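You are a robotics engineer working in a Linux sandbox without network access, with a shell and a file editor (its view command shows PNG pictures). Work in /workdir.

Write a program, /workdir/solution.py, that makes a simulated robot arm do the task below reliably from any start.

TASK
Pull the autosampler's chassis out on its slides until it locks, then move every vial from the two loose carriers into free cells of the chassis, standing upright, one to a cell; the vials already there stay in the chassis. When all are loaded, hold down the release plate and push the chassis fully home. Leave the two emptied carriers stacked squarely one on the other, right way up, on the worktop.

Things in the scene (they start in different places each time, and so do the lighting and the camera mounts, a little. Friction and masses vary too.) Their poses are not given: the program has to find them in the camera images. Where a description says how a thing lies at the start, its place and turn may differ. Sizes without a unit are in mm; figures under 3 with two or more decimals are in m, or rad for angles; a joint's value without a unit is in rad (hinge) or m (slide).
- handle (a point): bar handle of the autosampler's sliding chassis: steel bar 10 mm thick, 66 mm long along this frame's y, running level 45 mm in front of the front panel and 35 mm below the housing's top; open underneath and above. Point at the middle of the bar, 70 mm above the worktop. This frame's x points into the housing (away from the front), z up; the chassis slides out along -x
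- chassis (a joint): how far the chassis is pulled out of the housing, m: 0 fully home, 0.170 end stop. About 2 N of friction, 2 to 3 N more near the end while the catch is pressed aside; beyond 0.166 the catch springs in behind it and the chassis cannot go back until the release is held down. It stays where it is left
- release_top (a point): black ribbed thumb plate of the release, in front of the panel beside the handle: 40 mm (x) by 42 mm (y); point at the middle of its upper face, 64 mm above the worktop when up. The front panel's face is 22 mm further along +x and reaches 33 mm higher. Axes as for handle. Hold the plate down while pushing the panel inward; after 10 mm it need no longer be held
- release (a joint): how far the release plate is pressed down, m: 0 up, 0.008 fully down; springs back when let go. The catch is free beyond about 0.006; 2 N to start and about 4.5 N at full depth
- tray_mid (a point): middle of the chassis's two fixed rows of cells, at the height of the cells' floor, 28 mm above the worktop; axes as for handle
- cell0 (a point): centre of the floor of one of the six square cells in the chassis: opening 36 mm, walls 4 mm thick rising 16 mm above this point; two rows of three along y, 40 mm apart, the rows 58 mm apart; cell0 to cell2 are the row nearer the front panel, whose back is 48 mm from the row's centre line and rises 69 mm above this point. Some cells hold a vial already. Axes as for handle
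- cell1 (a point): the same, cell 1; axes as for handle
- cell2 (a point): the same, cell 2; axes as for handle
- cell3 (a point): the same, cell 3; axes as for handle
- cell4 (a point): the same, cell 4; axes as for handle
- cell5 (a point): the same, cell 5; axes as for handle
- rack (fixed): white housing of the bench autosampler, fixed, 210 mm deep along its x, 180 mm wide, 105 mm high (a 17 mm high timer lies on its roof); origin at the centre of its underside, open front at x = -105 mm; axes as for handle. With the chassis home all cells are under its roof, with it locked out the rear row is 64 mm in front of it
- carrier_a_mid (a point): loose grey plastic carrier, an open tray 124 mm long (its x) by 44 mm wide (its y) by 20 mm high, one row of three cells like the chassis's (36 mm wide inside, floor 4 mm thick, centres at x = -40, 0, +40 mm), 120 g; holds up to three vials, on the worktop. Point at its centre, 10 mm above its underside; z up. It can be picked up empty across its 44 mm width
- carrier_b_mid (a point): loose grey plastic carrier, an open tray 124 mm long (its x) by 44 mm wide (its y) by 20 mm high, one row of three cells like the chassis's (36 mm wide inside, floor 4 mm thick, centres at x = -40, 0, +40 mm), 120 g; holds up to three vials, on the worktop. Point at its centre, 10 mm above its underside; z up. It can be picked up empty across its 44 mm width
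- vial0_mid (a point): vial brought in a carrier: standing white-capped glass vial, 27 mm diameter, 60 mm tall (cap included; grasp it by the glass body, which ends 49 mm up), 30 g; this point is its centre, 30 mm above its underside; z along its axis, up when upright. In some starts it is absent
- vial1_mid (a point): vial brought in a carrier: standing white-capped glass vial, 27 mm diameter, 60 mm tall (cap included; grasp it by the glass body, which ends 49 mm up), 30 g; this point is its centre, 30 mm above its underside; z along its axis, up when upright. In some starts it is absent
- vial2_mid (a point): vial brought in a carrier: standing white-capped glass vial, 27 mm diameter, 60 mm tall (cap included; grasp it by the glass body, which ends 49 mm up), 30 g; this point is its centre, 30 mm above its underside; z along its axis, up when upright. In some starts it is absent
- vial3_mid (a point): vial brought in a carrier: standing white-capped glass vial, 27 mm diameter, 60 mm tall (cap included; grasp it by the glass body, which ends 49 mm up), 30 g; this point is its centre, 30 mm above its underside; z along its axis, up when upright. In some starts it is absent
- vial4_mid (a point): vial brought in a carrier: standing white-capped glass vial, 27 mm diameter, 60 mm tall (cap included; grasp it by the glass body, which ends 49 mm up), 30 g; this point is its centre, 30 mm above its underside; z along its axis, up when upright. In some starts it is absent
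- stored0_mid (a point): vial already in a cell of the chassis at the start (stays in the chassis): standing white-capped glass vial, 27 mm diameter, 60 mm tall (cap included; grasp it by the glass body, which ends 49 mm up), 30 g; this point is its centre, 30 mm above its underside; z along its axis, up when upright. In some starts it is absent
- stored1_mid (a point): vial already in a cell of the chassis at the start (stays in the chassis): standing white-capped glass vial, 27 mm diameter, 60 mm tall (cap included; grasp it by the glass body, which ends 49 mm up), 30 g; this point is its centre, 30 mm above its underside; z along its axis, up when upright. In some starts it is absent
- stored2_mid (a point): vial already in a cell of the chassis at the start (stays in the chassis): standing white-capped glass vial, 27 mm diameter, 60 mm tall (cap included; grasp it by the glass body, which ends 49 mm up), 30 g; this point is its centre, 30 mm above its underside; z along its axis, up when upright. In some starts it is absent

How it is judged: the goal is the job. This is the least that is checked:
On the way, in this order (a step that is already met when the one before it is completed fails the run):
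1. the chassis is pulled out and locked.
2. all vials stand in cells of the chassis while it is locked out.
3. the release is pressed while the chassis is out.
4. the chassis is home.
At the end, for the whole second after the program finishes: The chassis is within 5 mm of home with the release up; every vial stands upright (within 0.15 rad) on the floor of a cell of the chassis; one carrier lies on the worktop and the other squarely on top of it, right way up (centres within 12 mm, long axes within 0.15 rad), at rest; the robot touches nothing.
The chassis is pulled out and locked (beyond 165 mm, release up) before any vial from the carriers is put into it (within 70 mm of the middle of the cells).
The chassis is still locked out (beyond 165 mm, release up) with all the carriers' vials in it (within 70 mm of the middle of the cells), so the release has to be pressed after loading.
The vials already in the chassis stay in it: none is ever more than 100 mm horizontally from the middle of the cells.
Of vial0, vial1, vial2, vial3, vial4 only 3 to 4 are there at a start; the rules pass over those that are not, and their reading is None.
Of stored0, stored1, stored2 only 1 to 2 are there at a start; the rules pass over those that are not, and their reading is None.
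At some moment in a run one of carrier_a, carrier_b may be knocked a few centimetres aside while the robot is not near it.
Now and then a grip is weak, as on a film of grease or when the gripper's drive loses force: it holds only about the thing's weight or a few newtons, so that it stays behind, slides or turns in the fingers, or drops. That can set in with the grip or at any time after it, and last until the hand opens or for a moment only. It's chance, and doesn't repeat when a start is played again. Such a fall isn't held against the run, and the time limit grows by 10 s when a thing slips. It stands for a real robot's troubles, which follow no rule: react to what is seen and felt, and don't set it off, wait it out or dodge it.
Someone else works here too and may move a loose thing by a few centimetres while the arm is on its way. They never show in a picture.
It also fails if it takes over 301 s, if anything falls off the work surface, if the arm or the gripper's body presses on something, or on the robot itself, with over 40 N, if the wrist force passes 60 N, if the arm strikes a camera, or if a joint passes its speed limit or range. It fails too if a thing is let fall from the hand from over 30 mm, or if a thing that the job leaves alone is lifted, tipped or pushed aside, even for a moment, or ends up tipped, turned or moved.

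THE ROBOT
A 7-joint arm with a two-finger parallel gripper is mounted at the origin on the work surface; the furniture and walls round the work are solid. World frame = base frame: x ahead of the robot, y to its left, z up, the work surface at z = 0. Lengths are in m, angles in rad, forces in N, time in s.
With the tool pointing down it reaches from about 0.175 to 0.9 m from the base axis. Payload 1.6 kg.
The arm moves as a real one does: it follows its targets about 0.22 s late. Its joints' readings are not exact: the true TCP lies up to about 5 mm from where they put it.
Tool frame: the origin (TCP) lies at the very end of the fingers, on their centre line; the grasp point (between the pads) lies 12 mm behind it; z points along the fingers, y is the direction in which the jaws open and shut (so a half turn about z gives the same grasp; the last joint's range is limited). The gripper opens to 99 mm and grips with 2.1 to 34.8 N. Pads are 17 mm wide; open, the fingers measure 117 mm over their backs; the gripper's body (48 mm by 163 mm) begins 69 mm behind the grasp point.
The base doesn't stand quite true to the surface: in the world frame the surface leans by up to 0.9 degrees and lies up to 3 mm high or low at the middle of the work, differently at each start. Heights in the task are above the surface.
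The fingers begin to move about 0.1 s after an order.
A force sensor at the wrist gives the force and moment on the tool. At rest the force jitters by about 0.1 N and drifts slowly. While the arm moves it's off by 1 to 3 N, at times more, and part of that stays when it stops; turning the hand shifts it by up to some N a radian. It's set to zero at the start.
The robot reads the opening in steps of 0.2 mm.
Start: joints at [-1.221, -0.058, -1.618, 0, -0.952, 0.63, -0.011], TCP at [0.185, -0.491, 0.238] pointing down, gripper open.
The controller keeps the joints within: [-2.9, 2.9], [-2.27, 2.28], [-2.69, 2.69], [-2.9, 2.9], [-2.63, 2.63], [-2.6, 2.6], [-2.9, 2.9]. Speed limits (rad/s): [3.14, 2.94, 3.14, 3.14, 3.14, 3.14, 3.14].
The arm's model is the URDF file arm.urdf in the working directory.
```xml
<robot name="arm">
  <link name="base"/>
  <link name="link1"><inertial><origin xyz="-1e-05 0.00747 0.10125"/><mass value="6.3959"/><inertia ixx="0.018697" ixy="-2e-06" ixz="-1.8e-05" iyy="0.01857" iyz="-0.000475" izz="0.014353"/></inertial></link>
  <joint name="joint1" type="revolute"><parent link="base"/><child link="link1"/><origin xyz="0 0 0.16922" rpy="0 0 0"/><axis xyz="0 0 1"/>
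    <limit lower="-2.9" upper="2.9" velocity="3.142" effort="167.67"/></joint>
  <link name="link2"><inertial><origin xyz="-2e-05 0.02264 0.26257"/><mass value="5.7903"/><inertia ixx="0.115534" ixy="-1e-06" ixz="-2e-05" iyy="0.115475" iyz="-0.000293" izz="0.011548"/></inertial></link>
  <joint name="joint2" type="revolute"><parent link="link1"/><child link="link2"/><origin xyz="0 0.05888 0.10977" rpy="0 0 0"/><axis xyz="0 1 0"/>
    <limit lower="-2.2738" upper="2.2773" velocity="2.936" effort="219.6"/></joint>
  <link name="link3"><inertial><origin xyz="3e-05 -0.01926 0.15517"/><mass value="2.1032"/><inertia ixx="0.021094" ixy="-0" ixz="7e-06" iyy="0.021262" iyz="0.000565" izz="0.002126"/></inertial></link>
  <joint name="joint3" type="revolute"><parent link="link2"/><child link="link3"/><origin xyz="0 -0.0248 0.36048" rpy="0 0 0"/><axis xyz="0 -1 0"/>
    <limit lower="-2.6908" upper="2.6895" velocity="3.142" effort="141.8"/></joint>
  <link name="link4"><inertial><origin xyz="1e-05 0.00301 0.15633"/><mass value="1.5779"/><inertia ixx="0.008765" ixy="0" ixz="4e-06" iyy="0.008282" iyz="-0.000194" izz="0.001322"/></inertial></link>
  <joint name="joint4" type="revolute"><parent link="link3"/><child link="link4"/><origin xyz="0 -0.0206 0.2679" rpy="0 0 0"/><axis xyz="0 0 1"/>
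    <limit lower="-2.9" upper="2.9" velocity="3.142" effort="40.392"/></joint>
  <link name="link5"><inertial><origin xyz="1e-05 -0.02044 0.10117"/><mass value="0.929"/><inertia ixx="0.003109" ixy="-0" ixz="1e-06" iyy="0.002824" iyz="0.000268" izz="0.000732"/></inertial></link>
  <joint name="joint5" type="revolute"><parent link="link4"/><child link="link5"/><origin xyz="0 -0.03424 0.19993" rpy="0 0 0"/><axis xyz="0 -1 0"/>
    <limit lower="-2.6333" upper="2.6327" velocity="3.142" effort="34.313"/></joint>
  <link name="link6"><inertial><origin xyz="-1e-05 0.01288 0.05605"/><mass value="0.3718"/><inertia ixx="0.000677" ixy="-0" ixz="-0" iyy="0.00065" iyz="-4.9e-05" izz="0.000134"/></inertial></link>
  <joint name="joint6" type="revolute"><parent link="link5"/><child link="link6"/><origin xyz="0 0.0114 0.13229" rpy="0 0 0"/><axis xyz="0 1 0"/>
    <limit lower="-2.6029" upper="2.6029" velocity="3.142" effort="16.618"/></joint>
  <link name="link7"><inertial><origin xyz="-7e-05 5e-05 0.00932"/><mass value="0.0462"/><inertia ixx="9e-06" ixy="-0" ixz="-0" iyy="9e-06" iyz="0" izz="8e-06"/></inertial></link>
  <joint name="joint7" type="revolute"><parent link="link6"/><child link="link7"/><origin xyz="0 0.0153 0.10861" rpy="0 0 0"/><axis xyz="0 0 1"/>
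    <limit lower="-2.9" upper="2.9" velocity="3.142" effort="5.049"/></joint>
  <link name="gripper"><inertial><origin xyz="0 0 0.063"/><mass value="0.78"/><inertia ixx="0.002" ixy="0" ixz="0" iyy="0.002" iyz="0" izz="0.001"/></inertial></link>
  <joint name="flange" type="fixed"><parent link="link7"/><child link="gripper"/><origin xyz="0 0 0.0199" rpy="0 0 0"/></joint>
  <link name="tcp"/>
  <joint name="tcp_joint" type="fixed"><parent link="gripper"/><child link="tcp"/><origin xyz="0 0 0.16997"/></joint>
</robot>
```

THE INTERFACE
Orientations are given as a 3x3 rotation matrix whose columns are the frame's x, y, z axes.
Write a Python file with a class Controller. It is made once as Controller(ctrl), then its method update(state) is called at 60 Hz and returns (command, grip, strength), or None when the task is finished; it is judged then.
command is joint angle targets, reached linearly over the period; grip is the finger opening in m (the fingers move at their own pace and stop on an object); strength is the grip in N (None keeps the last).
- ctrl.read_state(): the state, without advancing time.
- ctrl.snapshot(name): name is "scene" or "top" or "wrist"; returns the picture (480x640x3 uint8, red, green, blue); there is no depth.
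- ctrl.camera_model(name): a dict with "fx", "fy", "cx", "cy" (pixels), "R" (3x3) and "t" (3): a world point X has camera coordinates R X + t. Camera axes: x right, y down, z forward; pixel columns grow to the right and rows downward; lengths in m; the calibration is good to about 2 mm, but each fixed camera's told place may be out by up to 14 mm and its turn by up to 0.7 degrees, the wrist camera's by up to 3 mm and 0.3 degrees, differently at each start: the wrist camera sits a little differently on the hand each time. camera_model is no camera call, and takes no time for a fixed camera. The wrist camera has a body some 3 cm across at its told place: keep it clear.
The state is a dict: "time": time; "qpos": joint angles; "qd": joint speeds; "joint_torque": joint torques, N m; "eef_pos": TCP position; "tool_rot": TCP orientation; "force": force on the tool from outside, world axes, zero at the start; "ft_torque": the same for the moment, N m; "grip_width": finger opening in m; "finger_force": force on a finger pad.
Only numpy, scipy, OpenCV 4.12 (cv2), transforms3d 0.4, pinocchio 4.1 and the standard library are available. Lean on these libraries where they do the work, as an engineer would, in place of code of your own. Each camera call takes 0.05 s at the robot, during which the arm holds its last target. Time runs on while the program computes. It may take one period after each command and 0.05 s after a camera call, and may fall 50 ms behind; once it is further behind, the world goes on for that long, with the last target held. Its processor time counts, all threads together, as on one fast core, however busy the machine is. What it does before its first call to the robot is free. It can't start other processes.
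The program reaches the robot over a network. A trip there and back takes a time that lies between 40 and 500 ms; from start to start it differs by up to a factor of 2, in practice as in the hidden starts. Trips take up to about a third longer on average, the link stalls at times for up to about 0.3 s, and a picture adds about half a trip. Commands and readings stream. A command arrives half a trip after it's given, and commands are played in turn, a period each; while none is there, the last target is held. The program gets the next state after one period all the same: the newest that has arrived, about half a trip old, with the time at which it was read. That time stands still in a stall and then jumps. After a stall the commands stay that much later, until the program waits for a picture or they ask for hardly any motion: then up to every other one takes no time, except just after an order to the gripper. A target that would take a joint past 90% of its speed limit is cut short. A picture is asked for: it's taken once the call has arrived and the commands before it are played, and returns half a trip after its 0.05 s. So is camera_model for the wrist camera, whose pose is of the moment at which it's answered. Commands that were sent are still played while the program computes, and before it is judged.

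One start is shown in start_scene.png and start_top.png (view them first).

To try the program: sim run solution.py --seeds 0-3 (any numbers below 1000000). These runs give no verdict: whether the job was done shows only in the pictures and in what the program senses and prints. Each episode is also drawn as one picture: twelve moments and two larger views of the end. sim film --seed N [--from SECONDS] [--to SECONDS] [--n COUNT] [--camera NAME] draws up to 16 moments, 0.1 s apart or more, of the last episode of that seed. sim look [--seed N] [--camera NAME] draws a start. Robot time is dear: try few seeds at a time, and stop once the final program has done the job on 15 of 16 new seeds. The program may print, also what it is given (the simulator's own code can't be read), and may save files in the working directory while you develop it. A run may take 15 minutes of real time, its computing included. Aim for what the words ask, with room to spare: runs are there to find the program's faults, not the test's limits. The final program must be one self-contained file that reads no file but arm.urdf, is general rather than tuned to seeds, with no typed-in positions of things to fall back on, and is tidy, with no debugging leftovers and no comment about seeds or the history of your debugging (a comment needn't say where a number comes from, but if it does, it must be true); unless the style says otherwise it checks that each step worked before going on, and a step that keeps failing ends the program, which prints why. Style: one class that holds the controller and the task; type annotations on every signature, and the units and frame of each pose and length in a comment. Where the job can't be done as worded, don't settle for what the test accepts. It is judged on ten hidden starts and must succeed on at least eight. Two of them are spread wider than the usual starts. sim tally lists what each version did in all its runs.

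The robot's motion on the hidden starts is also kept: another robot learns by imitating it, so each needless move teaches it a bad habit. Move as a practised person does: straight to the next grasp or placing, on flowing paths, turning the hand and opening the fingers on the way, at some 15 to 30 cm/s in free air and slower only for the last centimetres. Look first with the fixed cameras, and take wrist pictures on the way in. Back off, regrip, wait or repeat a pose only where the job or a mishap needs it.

View /workdir/start_scene.png

View /workdir/start_top.png

```bash
cd /workdir; ls -la; sim --help; nproc; python -V; cat arm.urdf | head -5
```

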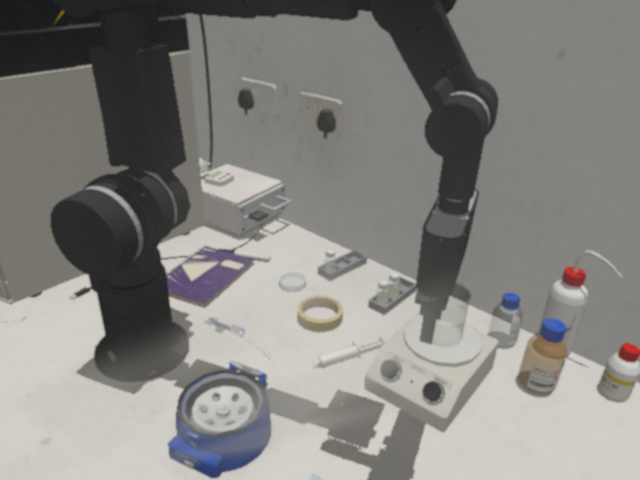

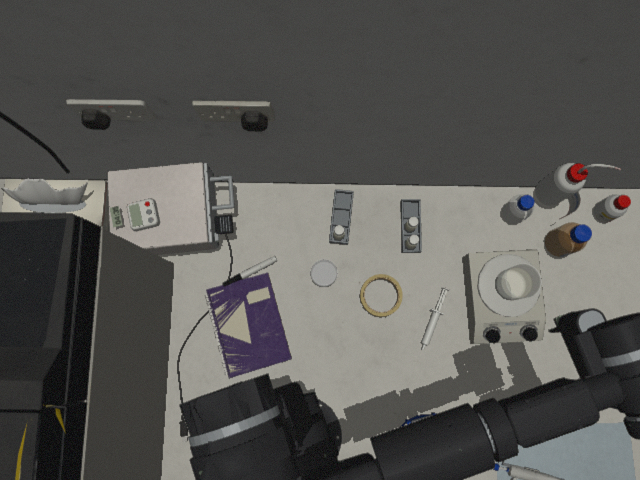

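```text
total 868
drwxr-xr-x  3 agent agent   4096 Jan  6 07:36 .
drwxr-xr-x 23 root  root    4096 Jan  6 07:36 ..
-rw-r--r--  1 agent agent   3472 Jan  1  1970 arm.urdf
drwxr-xr-x  2 agent agent   4096 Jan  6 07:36 pics
-rw-r--r--  1 agent agent 390366 Jan  1  1970 start_scene.png
-rw-r--r--  1 agent agent 478568 Jan  1  1970 start_top.png
usage: sim [-h] {run,look,film,tally} ...

positional arguments:
  {run,look,film,tally}

options:
  -h, --help            show this help message and exit
4
Python 3.13.15
<robot name="arm">
  <link name="base"/>
  <link name="link1"><inertial><origin xyz="-1e-05 0.00747 0.10125"/><mass value="6.3959"/><inertia ixx="0.018697" ixy="-2e-06" ixz="-1.8e-05" iyy="0.01857" iyz="-0.000475" izz="0.014353"/></inertial></link>
  <joint name="joint1" type="revolute"><parent link="base"/><child link="link1"/><origin xyz="0 0 0.16922" rpy="0 0 0"/><axis xyz="0 0 1"/>
    <limit lower="-2.9" upper="2.9" velocity="3.142" effort="167.67"/></joint>
```

```bash
cd /workdir; for c in run look film tally; do sim $c --help; done; ls pics; for s in 0 1 2 3 4 5; do sim look --seed $s --camera top; done; ls pics
```

```text
usage: sim run [-h] [--seeds SEEDS] [--film] program

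positional arguments:
  program

options:
  -h, --help     show this help message and exit
  --seeds SEEDS
  --film
usage: sim look [-h] [--seed SEED] [--camera CAMERA]

options:
  -h, --help       show this help message and exit
  --seed SEED
  --camera CAMERA
usage: sim film [-h] [--seed SEED] [--from START] [--to STOP] [--n N]
                [--camera CAMERA]

options:
  -h, --help       show this help message and exit
  --seed SEED
  --from START
  --to STOP
  --n N
  --camera CAMERA
usage: sim tally [-h] [program]

positional arguments:
  program

options:
  -h, --help  show this help message and exit
picture: /workdir/pics/look_1.png
picture: /workdir/pics/look_2.png
picture: /workdir/pics/look_3.png
picture: /workdir/pics/look_4.png
picture: /workdir/pics/look_5.png
picture: /workdir/pics/look_6.png
look_1.png
look_2.png
look_3.png
look_4.png
look_5.png
look_6.png
```

```bash
cd /workdir; for s in 6 7 8 9 10 11; do sim look --seed $s --camera top; done; sim look --seed 0 --camera wrist; sim look --seed 1 --camera scene;  python -c "
import cv2,numpy as np
im=[cv2.imread(f'pics/look_{i}.png') for i in range(1,15)]
print([i.shape for i in im])
cv2.imwrite('m1.png',np.vstack([np.hstack(im[0:2]),np.hstack(im[2:4]),np.hstack(im[4:6])]))
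cv2.imwrite('m2.png',np.vstack([np.hstack(im[6:8]),np.hstack(im[8:10]),np.hstack(im[10:12])]))
cv2.imwrite('m3.png',np.hstack(im[12:14]))
"
```

View /workdir/m1.png

View /workdir/m2.png

View /workdir/m3.png

```text
picture: /workdir/pics/look_7.png
picture: /workdir/pics/look_8.png
picture: /workdir/pics/look_9.png
picture: /workdir/pics/look_10.png
picture: /workdir/pics/look_11.png
picture: /workdir/pics/look_12.png
picture: /workdir/pics/look_13.png
picture: /workdir/pics/look_14.png
[(480, 640, 3), (480, 640, 3), (480, 640, 3), (480, 640, 3), (480, 640, 3), (480, 640, 3), (480, 640, 3), (480, 640, 3), (480, 640, 3), (480, 640, 3), (480, 640, 3), (480, 640, 3), (480, 640, 3), (480, 640, 3)]
```

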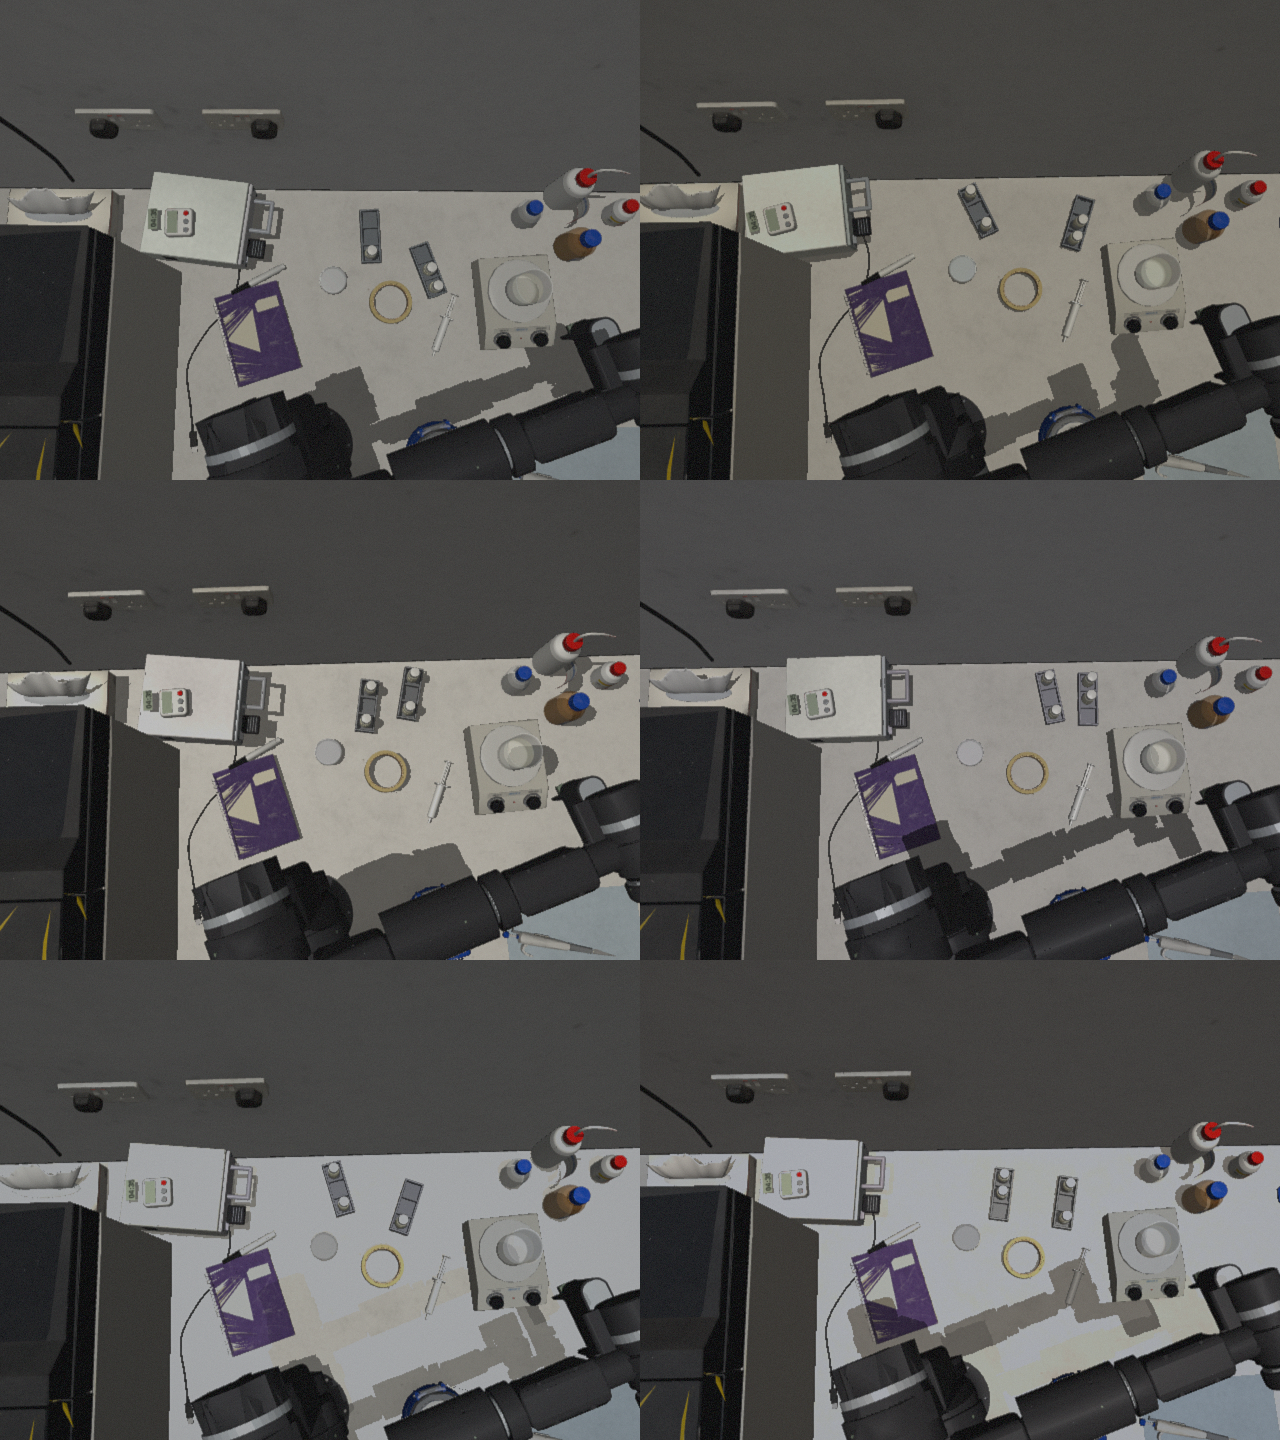

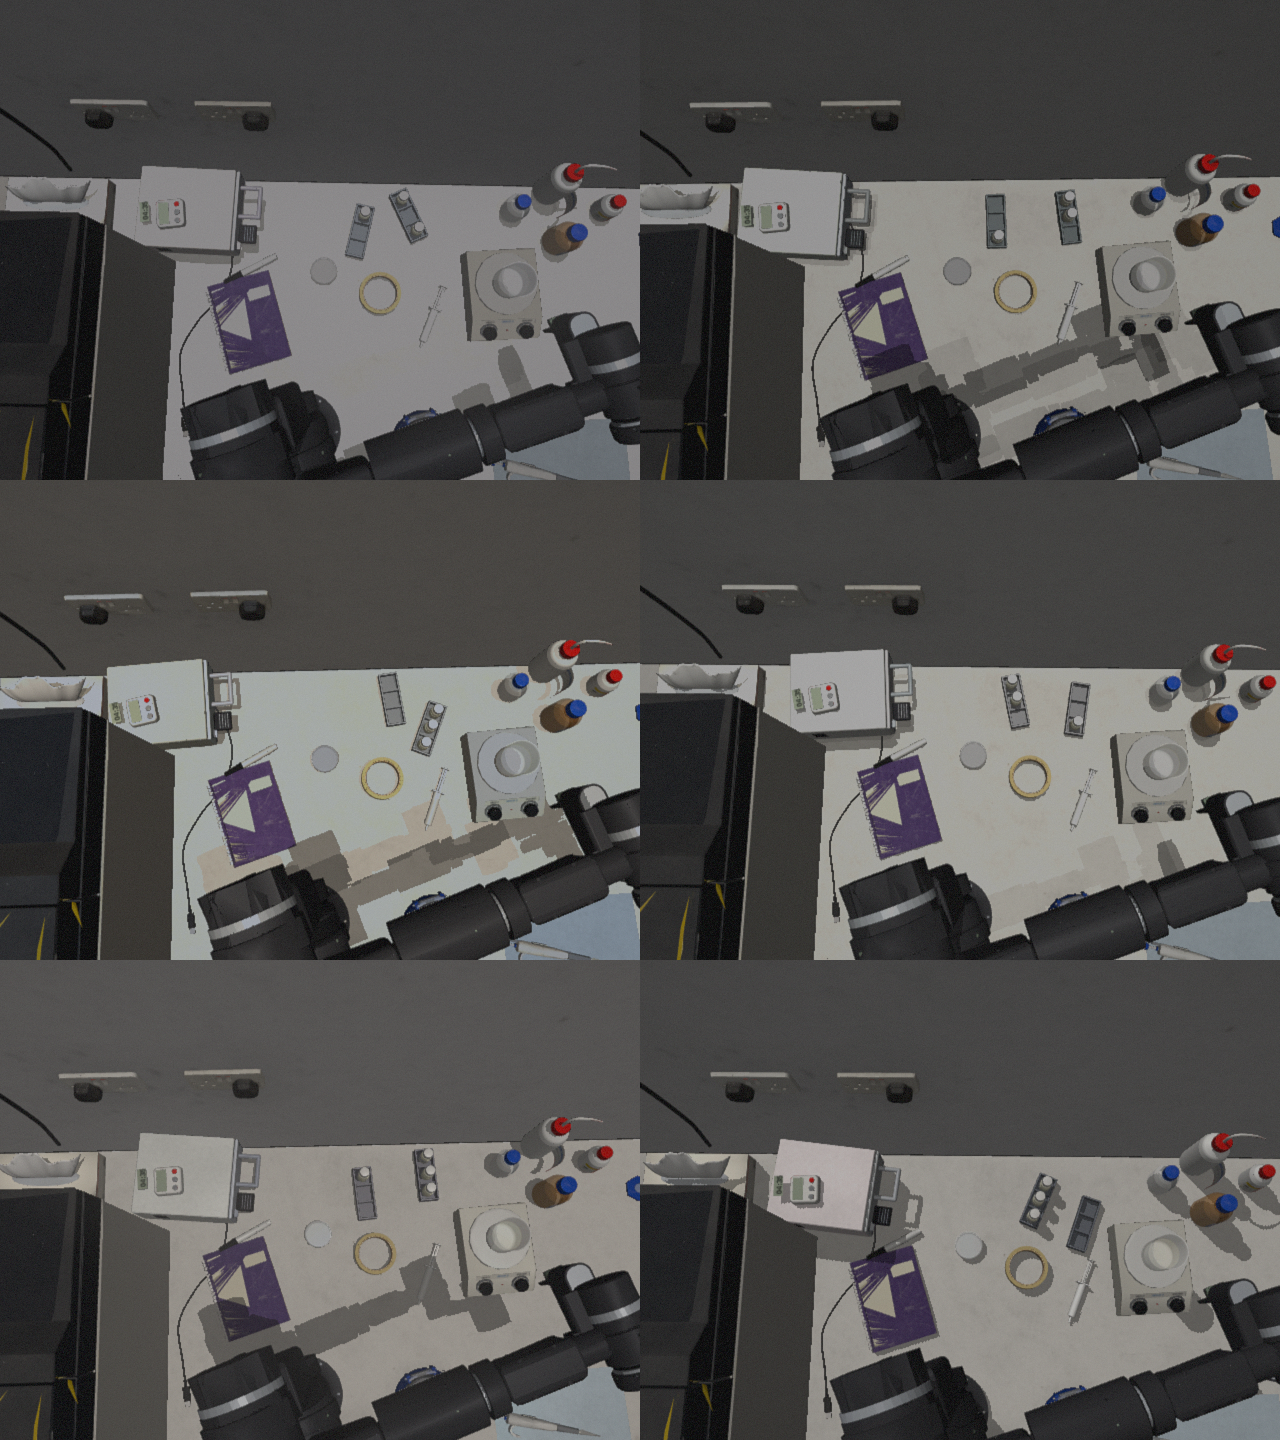

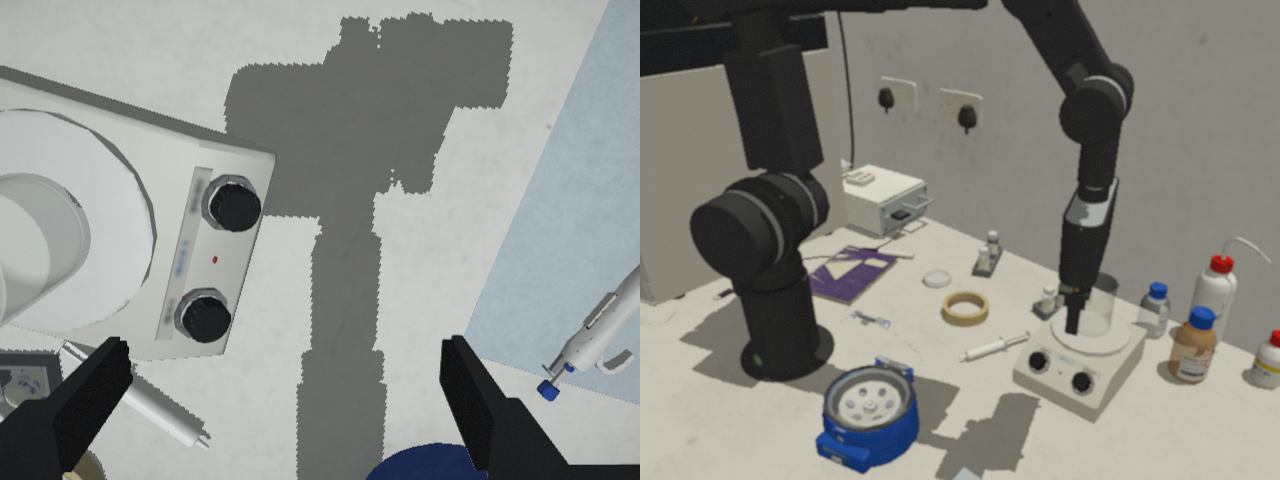

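```bash
cd /workdir; mkdir -p dev data; cat > dev/dump.py <<'E'
import numpy as np, pickle, time, os
np.set_printoptions(precision=4,suppress=True)
class Controller:
    def __init__(s,ctrl):
        s.c=ctrl; s.n=0
        d={}
        print(ctrl.read_state())
        for n in ['top','scene','wrist']:
            d[n]=(ctrl.snapshot(n),ctrl.camera_model(n))
            m=d[n][1]; print(n,m,'pos',-np.array(m['R']).T@m['t'], ctrl.read_state()['time'])
        d['state']=ctrl.read_state()
        st=d['state'];m=d['wrist'][1]
        print('cam in tool',st['tool_rot'].T@(-np.array(m['R']).T@m['t']-st['eef_pos']), st['tool_rot'].T@np.array(m['R']).T)
        pickle.dump(d,open('/workdir/data/start_%d.pkl'%len([f for f in os.listdir('/workdir/data') if f.startswith('start')]),'wb'))
    def update(s,st):
        s.n+=1
        print(st['time'])
        if s.n>4: return None
        return st['qpos'],0.099,None
E
time sim run dev/dump.py --seeds 0-1; ls data
```

```text
seed 0: ran (2.36 s)
  peaks (forces smoothed over 0.04 s; joint_speed as a share of its limit): {'wrist_N': 0.02, 'joint_speed': 0.0}
  printed:
    {'time': 0.0, 'qpos': array([-1.2213, -0.0572, -1.6177,  0.0001, -0.952 ,  0.6298, -0.0113]), 'qd': array([-0.0009, -0.0003, -0.0009,  0.    ,  0.0007,  0.0015,  0.0005]), 'joint_torque': array([ -0.1165, -18.9081,  22.3694,  -0.568 ,   1.4936,   0.0005,
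             0.0286]), 'eef_pos': array([ 0.1853, -0.4911,  0.2383]), 'tool_rot': array([[-0.353 ,  0.9356, -0.0001],
           [ 0.9356,  0.353 ,  0.0006],
           [ 0.0006,  0.0001, -1.    ]]), 'force': array([0., 0., 0.]), 'ft_torque': array([-0.0019, -0.0012, -0.0028]), 'finger_force': 0.0, 'grip_width': 0.099066}
    top {'fx': 597.9317726839453, 'fy': 597.9317726839453, 'cx': 325.51596274026093, 'cy': 238.6408581640891, 'R': array([[-0.0031, -1.    , -0.0067],
           [-0.9858,  0.0042, -0.1678],
           [ 0.1678,  0.0061, -0.9858]]), 't': array([-0.0229,  0.4578,  1.3148])} pos [ 0.2306 -0.0328  1.3727] 0.175
    scene {'fx': 542.4511398083112, 'fy': 542.4511398083112, 'cx': 320.96092046426634, 'cy': 238.1635156188057, 'R': array([[ 0.6615, -0.7488, -0.0417],
           [-0.3774, -0.2843, -0.8813],
           [ 0.6481,  0.5987, -0.4707]]), 't': array([-0.3202,  0.2112,  1.0483])} pos [-0.3879 -0.8074  0.6662] 0.425
    wrist {'fx': 515.165118759528, 'fy': 515.165118759528, 'cx': 326.61836891460734, 'cy': 253.94461642128317, 'R': array([[-0.9354, -0.3537,  0.0002],
           [-0.3381,  0.8943,  0.2929],
           [-0.1038,  0.2739, -0.9561]]), 't': array([-0.0146,  0.4634,  0.5479])} pos [ 0.1999 -0.5698  0.3881] 0.8333
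    cam in tool [-0.0787 -0.0141 -0.1499] [[-0.0007  0.9563  0.2923]
     [-1.     -0.0006 -0.0005]
     [-0.0003 -0.2923  0.9563]]
    0.8333
    0.8583
    0.8833
    0.9
    0.9083
seed 1: ran (2.23 s)
  peaks (forces smoothed over 0.04 s; joint_speed as a share of its limit): {'wrist_N': 0.02, 'joint_speed': 0.0}
  printed:
    {'time': 0.0, 'qpos': array([-1.2213, -0.0572, -1.6177,  0.    , -0.9519,  0.6298, -0.0113]), 'qd': array([-0.0009, -0.0001,  0.0014,  0.0009,  0.0008,  0.0011,  0.0006]), 'joint_torque': array([  0.1901, -19.0186,  22.3671,  -0.4759,   1.5056,   0.0204,
             0.0281]), 'eef_pos': array([ 0.1853, -0.4911,  0.2383]), 'tool_rot': array([[-0.353 ,  0.9356, -0.0002],
           [ 0.9356,  0.353 ,  0.0006],
           [ 0.0007,  0.0001, -1.    ]]), 'force': array([0., 0., 0.]), 'ft_torque': array([ 0.0028, -0.0064,  0.0019]), 'finger_force': 0.0, 'grip_width': 0.099066}
    top {'fx': 597.9317726839453, 'fy': 597.9317726839453, 'cx': 325.51596274026093, 'cy': 238.6408581640891, 'R': array([[-0.0188, -0.9998, -0.0003],
           [-0.991 ,  0.0187, -0.1323],
           [ 0.1322, -0.0022, -0.9912]]), 't': array([-0.0231,  0.4155,  1.3182])} pos [ 0.237  -0.0279  1.3615] 0.1583
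    scene {'fx': 542.4511398083112, 'fy': 542.4511398083112, 'cx': 320.96092046426634, 'cy': 238.1635156188057, 'R': array([[ 0.6708, -0.7415, -0.013 ],
           [-0.3634, -0.3133, -0.8774],
           [ 0.6465,  0.5933, -0.4797]]), 't': array([-0.3284,  0.2169,  1.0197])} pos [-0.3601 -0.7805  0.6751] 0.4
    wrist {'fx': 515.165118759528, 'fy': 515.165118759528, 'cx': 326.61836891460734, 'cy': 253.94461642128317, 'R': array([[-0.9354, -0.3537,  0.0002],
           [-0.3381,  0.8943,  0.2929],
           [-0.1038,  0.2739, -0.9561]]), 't': array([-0.0146,  0.4635,  0.5479])} pos [ 0.1999 -0.5698  0.3881] 0.7333
    cam in tool [-0.0787 -0.0141 -0.1499] [[-0.0007  0.9563  0.2923]
     [-1.     -0.0006 -0.0005]
     [-0.0003 -0.2923  0.9563]]
    0.7333
    0.75
    0.7583
    0.775
    0.7917
seed 0 drawn, picture: /workdir/pics/film_2_0.png
seed 1 drawn, picture: /workdir/pics/film_2_1.png
2 run
start_0.pkl
start_1.pkl

real	0m7.265s
user	0m0.026s
sys	0m0.000s
```

```bash
cd /workdir; cat > dev/bp.py <<'E'
import pickle,numpy as np,cv2
np.set_printoptions(precision=4,suppress=True)
def bp(m,u,v,z):
    C=-m['R'].T@m['t']; d=m['R'].T@np.array([(u-m['cx'])/m['fx'],(v-m['cy'])/m['fy'],1]); return C+d*(z-C[2])/d[2]
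for k in (0,1):
    d=pickle.load(open(f'data/start_{k}.pkl','rb'))
    im,m=d['top']
    # ortho
    xs=np.linspace(0.7,0.15,551); ys=np.linspace(0.6,-0.6,1201)
    X,Y=np.meshgrid(xs,ys,indexing='ij'); P=np.stack([X,Y,0*X+0.0],-1)@m['R'].T+m['t']
    o=cv2.remap(im,(P[...,0]/P[...,2]*m['fx']+m['cx']).astype('f'),(P[...,1]/P[...,2]*m['fy']+m['cy']).astype('f'),cv2.INTER_CUBIC)
    for x in np.arange(0.2,0.7,0.1): cv2.line(o,(0,round((0.7-x)*1000)),(1200,round((0.7-x)*1000)),(255,0,0)); cv2.putText(o,'%.1f'%x,(0,round((0.7-x)*1000)),0,0.5,(255,255,0))
    for y in np.arange(-0.5,0.6,0.1): cv2.line(o,(round((0.6-y)*1000),0),(round((0.6-y)*1000),600),(255,0,0)); cv2.putText(o,'%.1f'%y,(round((0.6-y)*1000),15),0,0.5,(255,255,0))
    cv2.imwrite(f'o{k}.png',o[...,::-1])
cv2.imwrite('m1.png',np.vstack([cv2.imread('o0.png'),cv2.imread('o1.png')]))
cv2.imwrite('m2.png',np.vstack([cv2.resize(d['top'][0][150:290,90:450,::-1],None,fx=4,fy=4,interpolation=cv2.INTER_CUBIC),cv2.resize(d['scene'][0][150:330,150:510,::-1],None,fx=4,fy=4,interpolation=cv2.INTER_CUBIC)]))
E
python dev/bp.py
```

View /workdir/m1.png

View /workdir/m2.png

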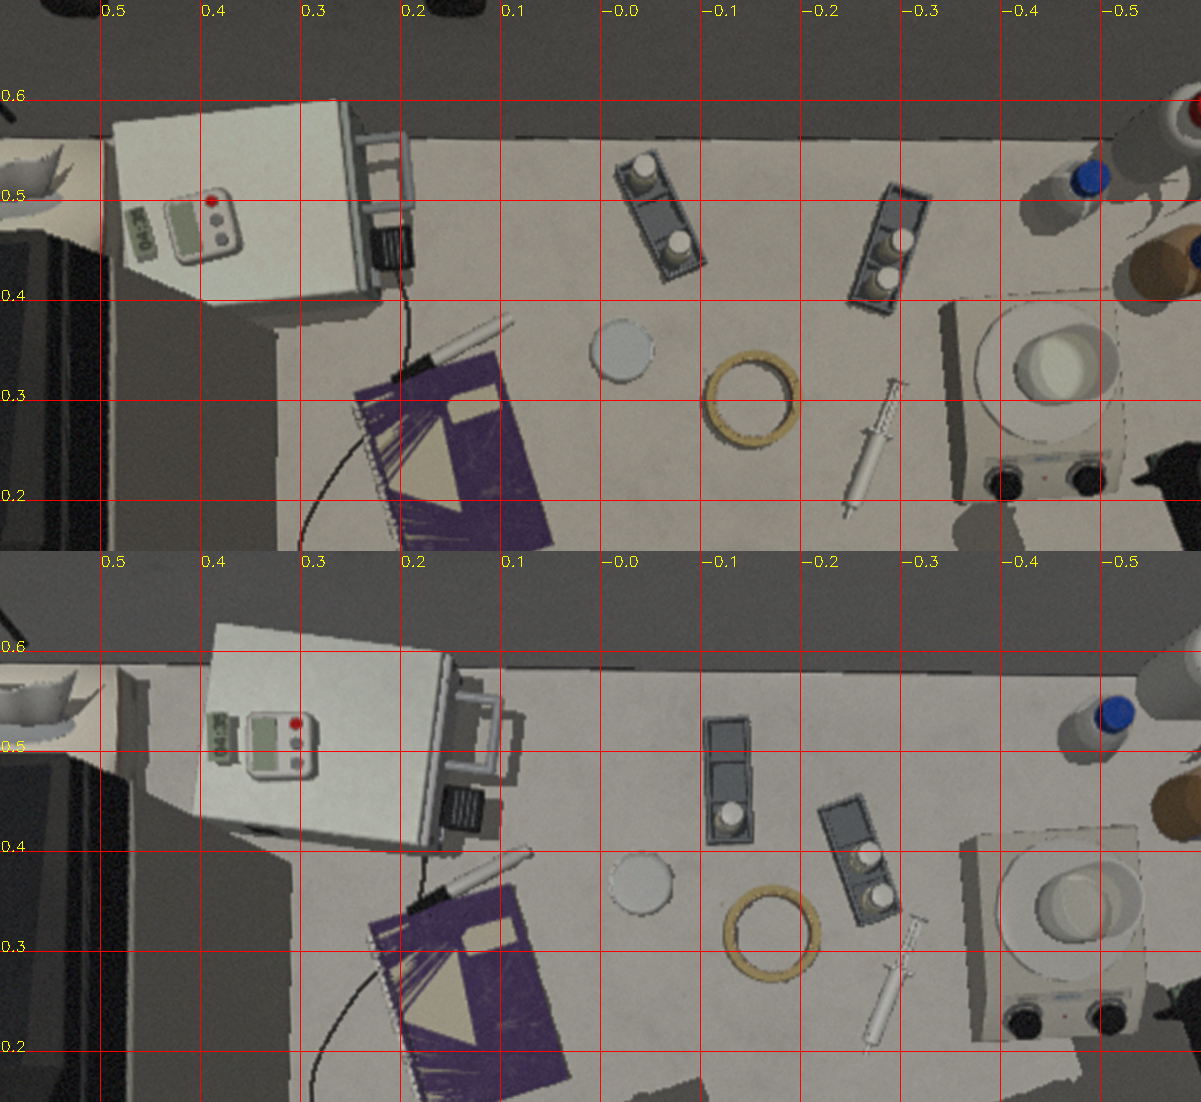

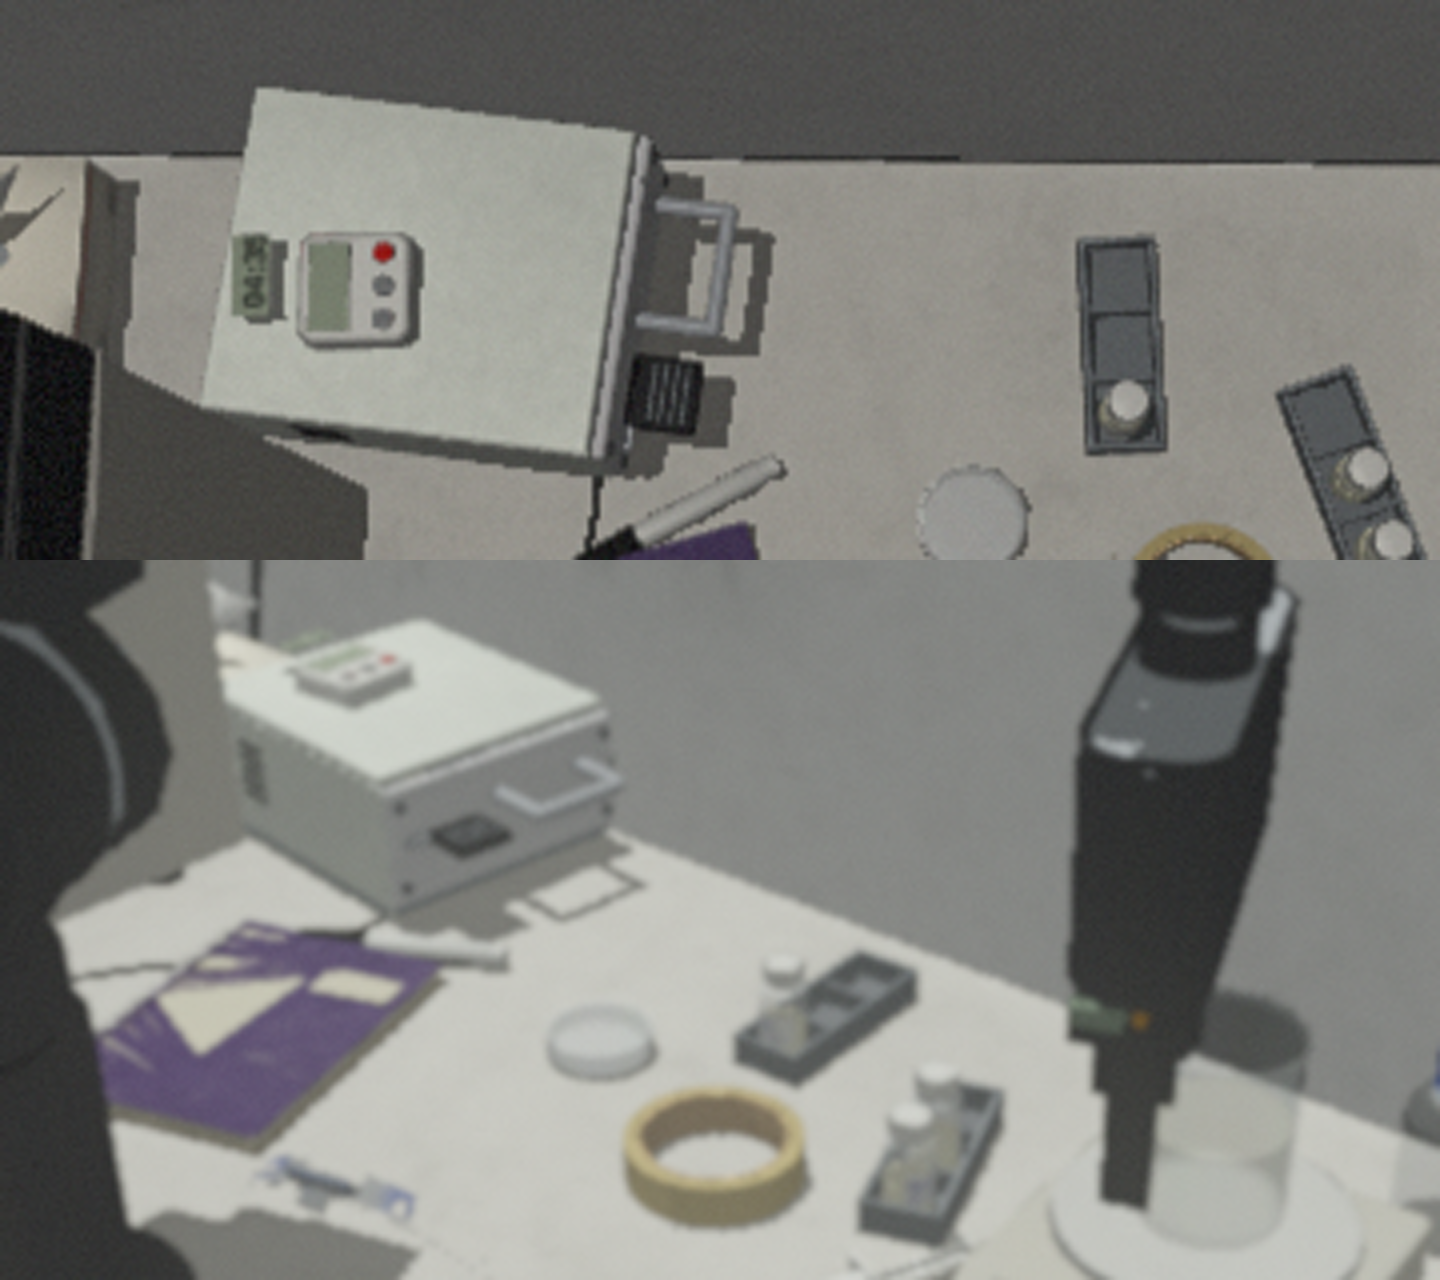

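```bash
cd /workdir; cat > dev/base.py <<'E'
import numpy as np, pickle, pinocchio as pin
from scipy.spatial.transform import Rotation as Rot
np.set_printoptions(precision=4,suppress=True,linewidth=150)
def hand(yaw,lean):
    return Rot.from_euler('ZY',[yaw,np.pi-lean]).as_matrix()
class Base:
    def __init__(s,ctrl):
        s.m=pin.buildModelFromUrdf('arm.urdf'); s.d=s.m.createData(); s.f=s.m.getFrameId('tcp')
        s.c=ctrl; s.st=ctrl.read_state(); s.q=s.st['qpos'].copy(); s.q0=s.q.copy(); s.g=0.099; s.F=10
        R=s.st['tool_rot']; s.x=np.r_[s.st['eef_pos'],np.arctan2(-R[1,0],-R[0,0]),0]
        s.log=[]; s.pics=[]; s.gen=s.run()
    def ik(s,x):
        T=pin.SE3(hand(x[3],x[4]),x[:3].copy()); q=s.q.copy()
        for i in range(3):
            J=pin.computeFrameJacobian(s.m,s.d,q,s.f,pin.LOCAL); pin.framesForwardKinematics(s.m,s.d,q)
            e=pin.log6(s.d.oMf[s.f].actInv(T)).vector
            Ji=J.T@np.linalg.inv(J@J.T+1e-6*np.eye(6))
            n=np.zeros(7); n[4]=(s.q0[4]-q[4])*0.02
            q+=Ji@e+(np.eye(7)-Ji@J)@n
        s.q=q; s.x=np.array(x)
    def go(s,x,T):
        a=s.x.copy(); x=np.array(x,float); n=int(T*60)
        for i in range(1,n+1):
            u=i/n; s.ik(a+(x-a)*u**3*(10-15*u+6*u*u)); yield
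    def wait(s,T):
        for i in range(int(T*60)): yield
    def pic(s,name,cam='wrist'):
        im=s.c.snapshot(cam); st=s.c.read_state(); s.pics.append((name,im,s.c.camera_model(cam),st)); print(name,st['time'],st['qpos'],st['eef_pos'],st['force'],st['grip_width'])
    def update(s,st):
        s.st=st
        try: next(s.gen)
        except StopIteration:
            pickle.dump((s.log,s.pics),open('/workdir/data/%s.pkl'%s.NAME,'wb')); return None
        s.log.append((st,s.q.copy(),s.x.copy(),s.g))
        return s.q,s.g,s.F
E
cat dev/base.py - > dev/e1.py <<'E'
class Controller(Base):
    NAME='e1'
    def run(s):
        L=0.45
        s.pic('top','top'); s.pic('w0')
        yield from s.go([0.36,-0.25,0.2,0.3,L],2)
        s.g=0.05
        yield from s.go([0.36,-0.27,0.12,0.3,L],1); yield from s.wait(.6); s.pic('b'); s.pic('s','scene')
        yield from s.go([0.43,-0.125,0.12,0.0,L],1); yield from s.wait(.6); s.pic('a')
        s.g=0.03
        yield from s.go([0.45,0.1,0.16,-0.12,L],1.5); yield from s.wait(.6); s.pic('h'); s.pic('s','scene')
        s.g=0.0
        yield from s.go([0.45,0.1,0.2,-0.12,0.3],.7); yield from s.wait(.6); s.pic('h2')
        s.g=0.099
        yield from s.go([0.3,-0.3,0.25,0.9,0.0],2.5); yield from s.wait(.6); s.pic('s','scene'); s.pic('w')
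        s.g=0.03
        x=s.x.copy(); x[1]+=0.005; s.ik(x); yield from s.wait(1.2);s.pic('s','scene'); s.pic('w')
E
sim run dev/e1.py --seeds 0; python -c "
import pickle,cv2,numpy as np
l,p=pickle.load(open('data/e1.pkl','rb'))
im=[x[1][...,::-1] for x in p[2:]]
cv2.imwrite('m1.png',np.vstack([np.hstack([im[0],im[2]]),np.hstack([im[3],im[5]])]))
c=lambda i:cv2.resize(i[120:360,200:520],None,fx=2,fy=2,interpolation=cv2.INTER_CUBIC)
cv2.imwrite('m2.png',np.vstack([np.hstack([im[1],im[4]]),np.hstack([c(im[6]),c(im[8])]),np.hstack([im[7],im[9]])]))
"
```

View /workdir/m1.png

View /workdir/m2.png

```text
seed 0: ran (18.02 s)
  peaks (forces smoothed over 0.04 s; joint_speed as a share of its limit): {'wrist_N': 0.67, 'joint_speed': 0.52}
  printed:
    top 0.175 [-1.2213 -0.0572 -1.6177  0.0001 -0.952   0.6298 -0.0113] [ 0.1853 -0.4911  0.2383] [0.0278 0.0617 0.0255] 0.099066
    w0 0.425 [-1.2213 -0.0572 -1.6177  0.0001 -0.9519  0.6298 -0.0113] [ 0.1853 -0.4911  0.2383] [-0.0452 -0.0094  0.0078] 0.099066
    b 4.4 [-1.0556 -0.3509 -2.1698  0.4636 -0.9102  0.344  -1.4872] [ 0.36   -0.27    0.1201] [-2.4175 -1.0678 -0.8708] 0.049951
    s 4.7667 [-1.0557 -0.3504 -2.1696  0.4636 -0.9103  0.3439 -1.4872] [ 0.36 -0.27  0.12] [-2.3383 -1.2396 -0.9265] 0.049951
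    a 6.6083 [-0.4949 -0.5769 -2.3087  0.2445 -0.9544  0.0672 -0.5812] [ 0.4299 -0.1253  0.1199] [-1.841  -0.7095 -0.9849] 0.049951
    h 9.0667 [ 0.4042 -0.5614 -2.2309 -0.2484 -0.946   0.1428  0.5974] [0.45   0.0998 0.16  ] [-1.9904 -0.903  -0.9414] 0.030096
    s 9.4333 [ 0.4046 -0.5611 -2.2307 -0.2484 -0.946   0.1429  0.5975] [0.45 0.1  0.16] [-1.8369 -0.882  -0.776 ] 0.030096
    h2 10.975 [ 0.3184 -0.4636 -2.0501 -0.1312 -0.979   0.3055  0.4581] [0.4498 0.1    0.1999] [-1.856  -0.7182 -0.4728] 0.000418
    s 14.4667 [-0.7993 -0.3607 -1.8593  0.0001 -0.9471  0.6962 -1.6994] [ 0.3    -0.2999  0.25  ] [-2.5228 -2.3687  0.1029] 0.099066
    w 14.7167 [-0.7994 -0.3606 -1.8592  0.     -0.9471  0.6959 -1.6994] [ 0.3  -0.3   0.25] [-2.5292 -2.445   0.0281] 0.099066
    s 16.2917 [-0.7911 -0.3704 -1.8661 -0.0001 -0.9514  0.6945 -1.6911] [ 0.3   -0.295  0.25 ] [-2.3681 -2.6539 -0.1783] 0.030096
    w 16.5167 [-0.7911 -0.3704 -1.866  -0.0001 -0.9514  0.6945 -1.6911] [ 0.3   -0.295  0.25 ] [-2.3978 -2.5943 -0.0287] 0.030096
seed 0 drawn, picture: /workdir/pics/film_3_0.png
1 run
```

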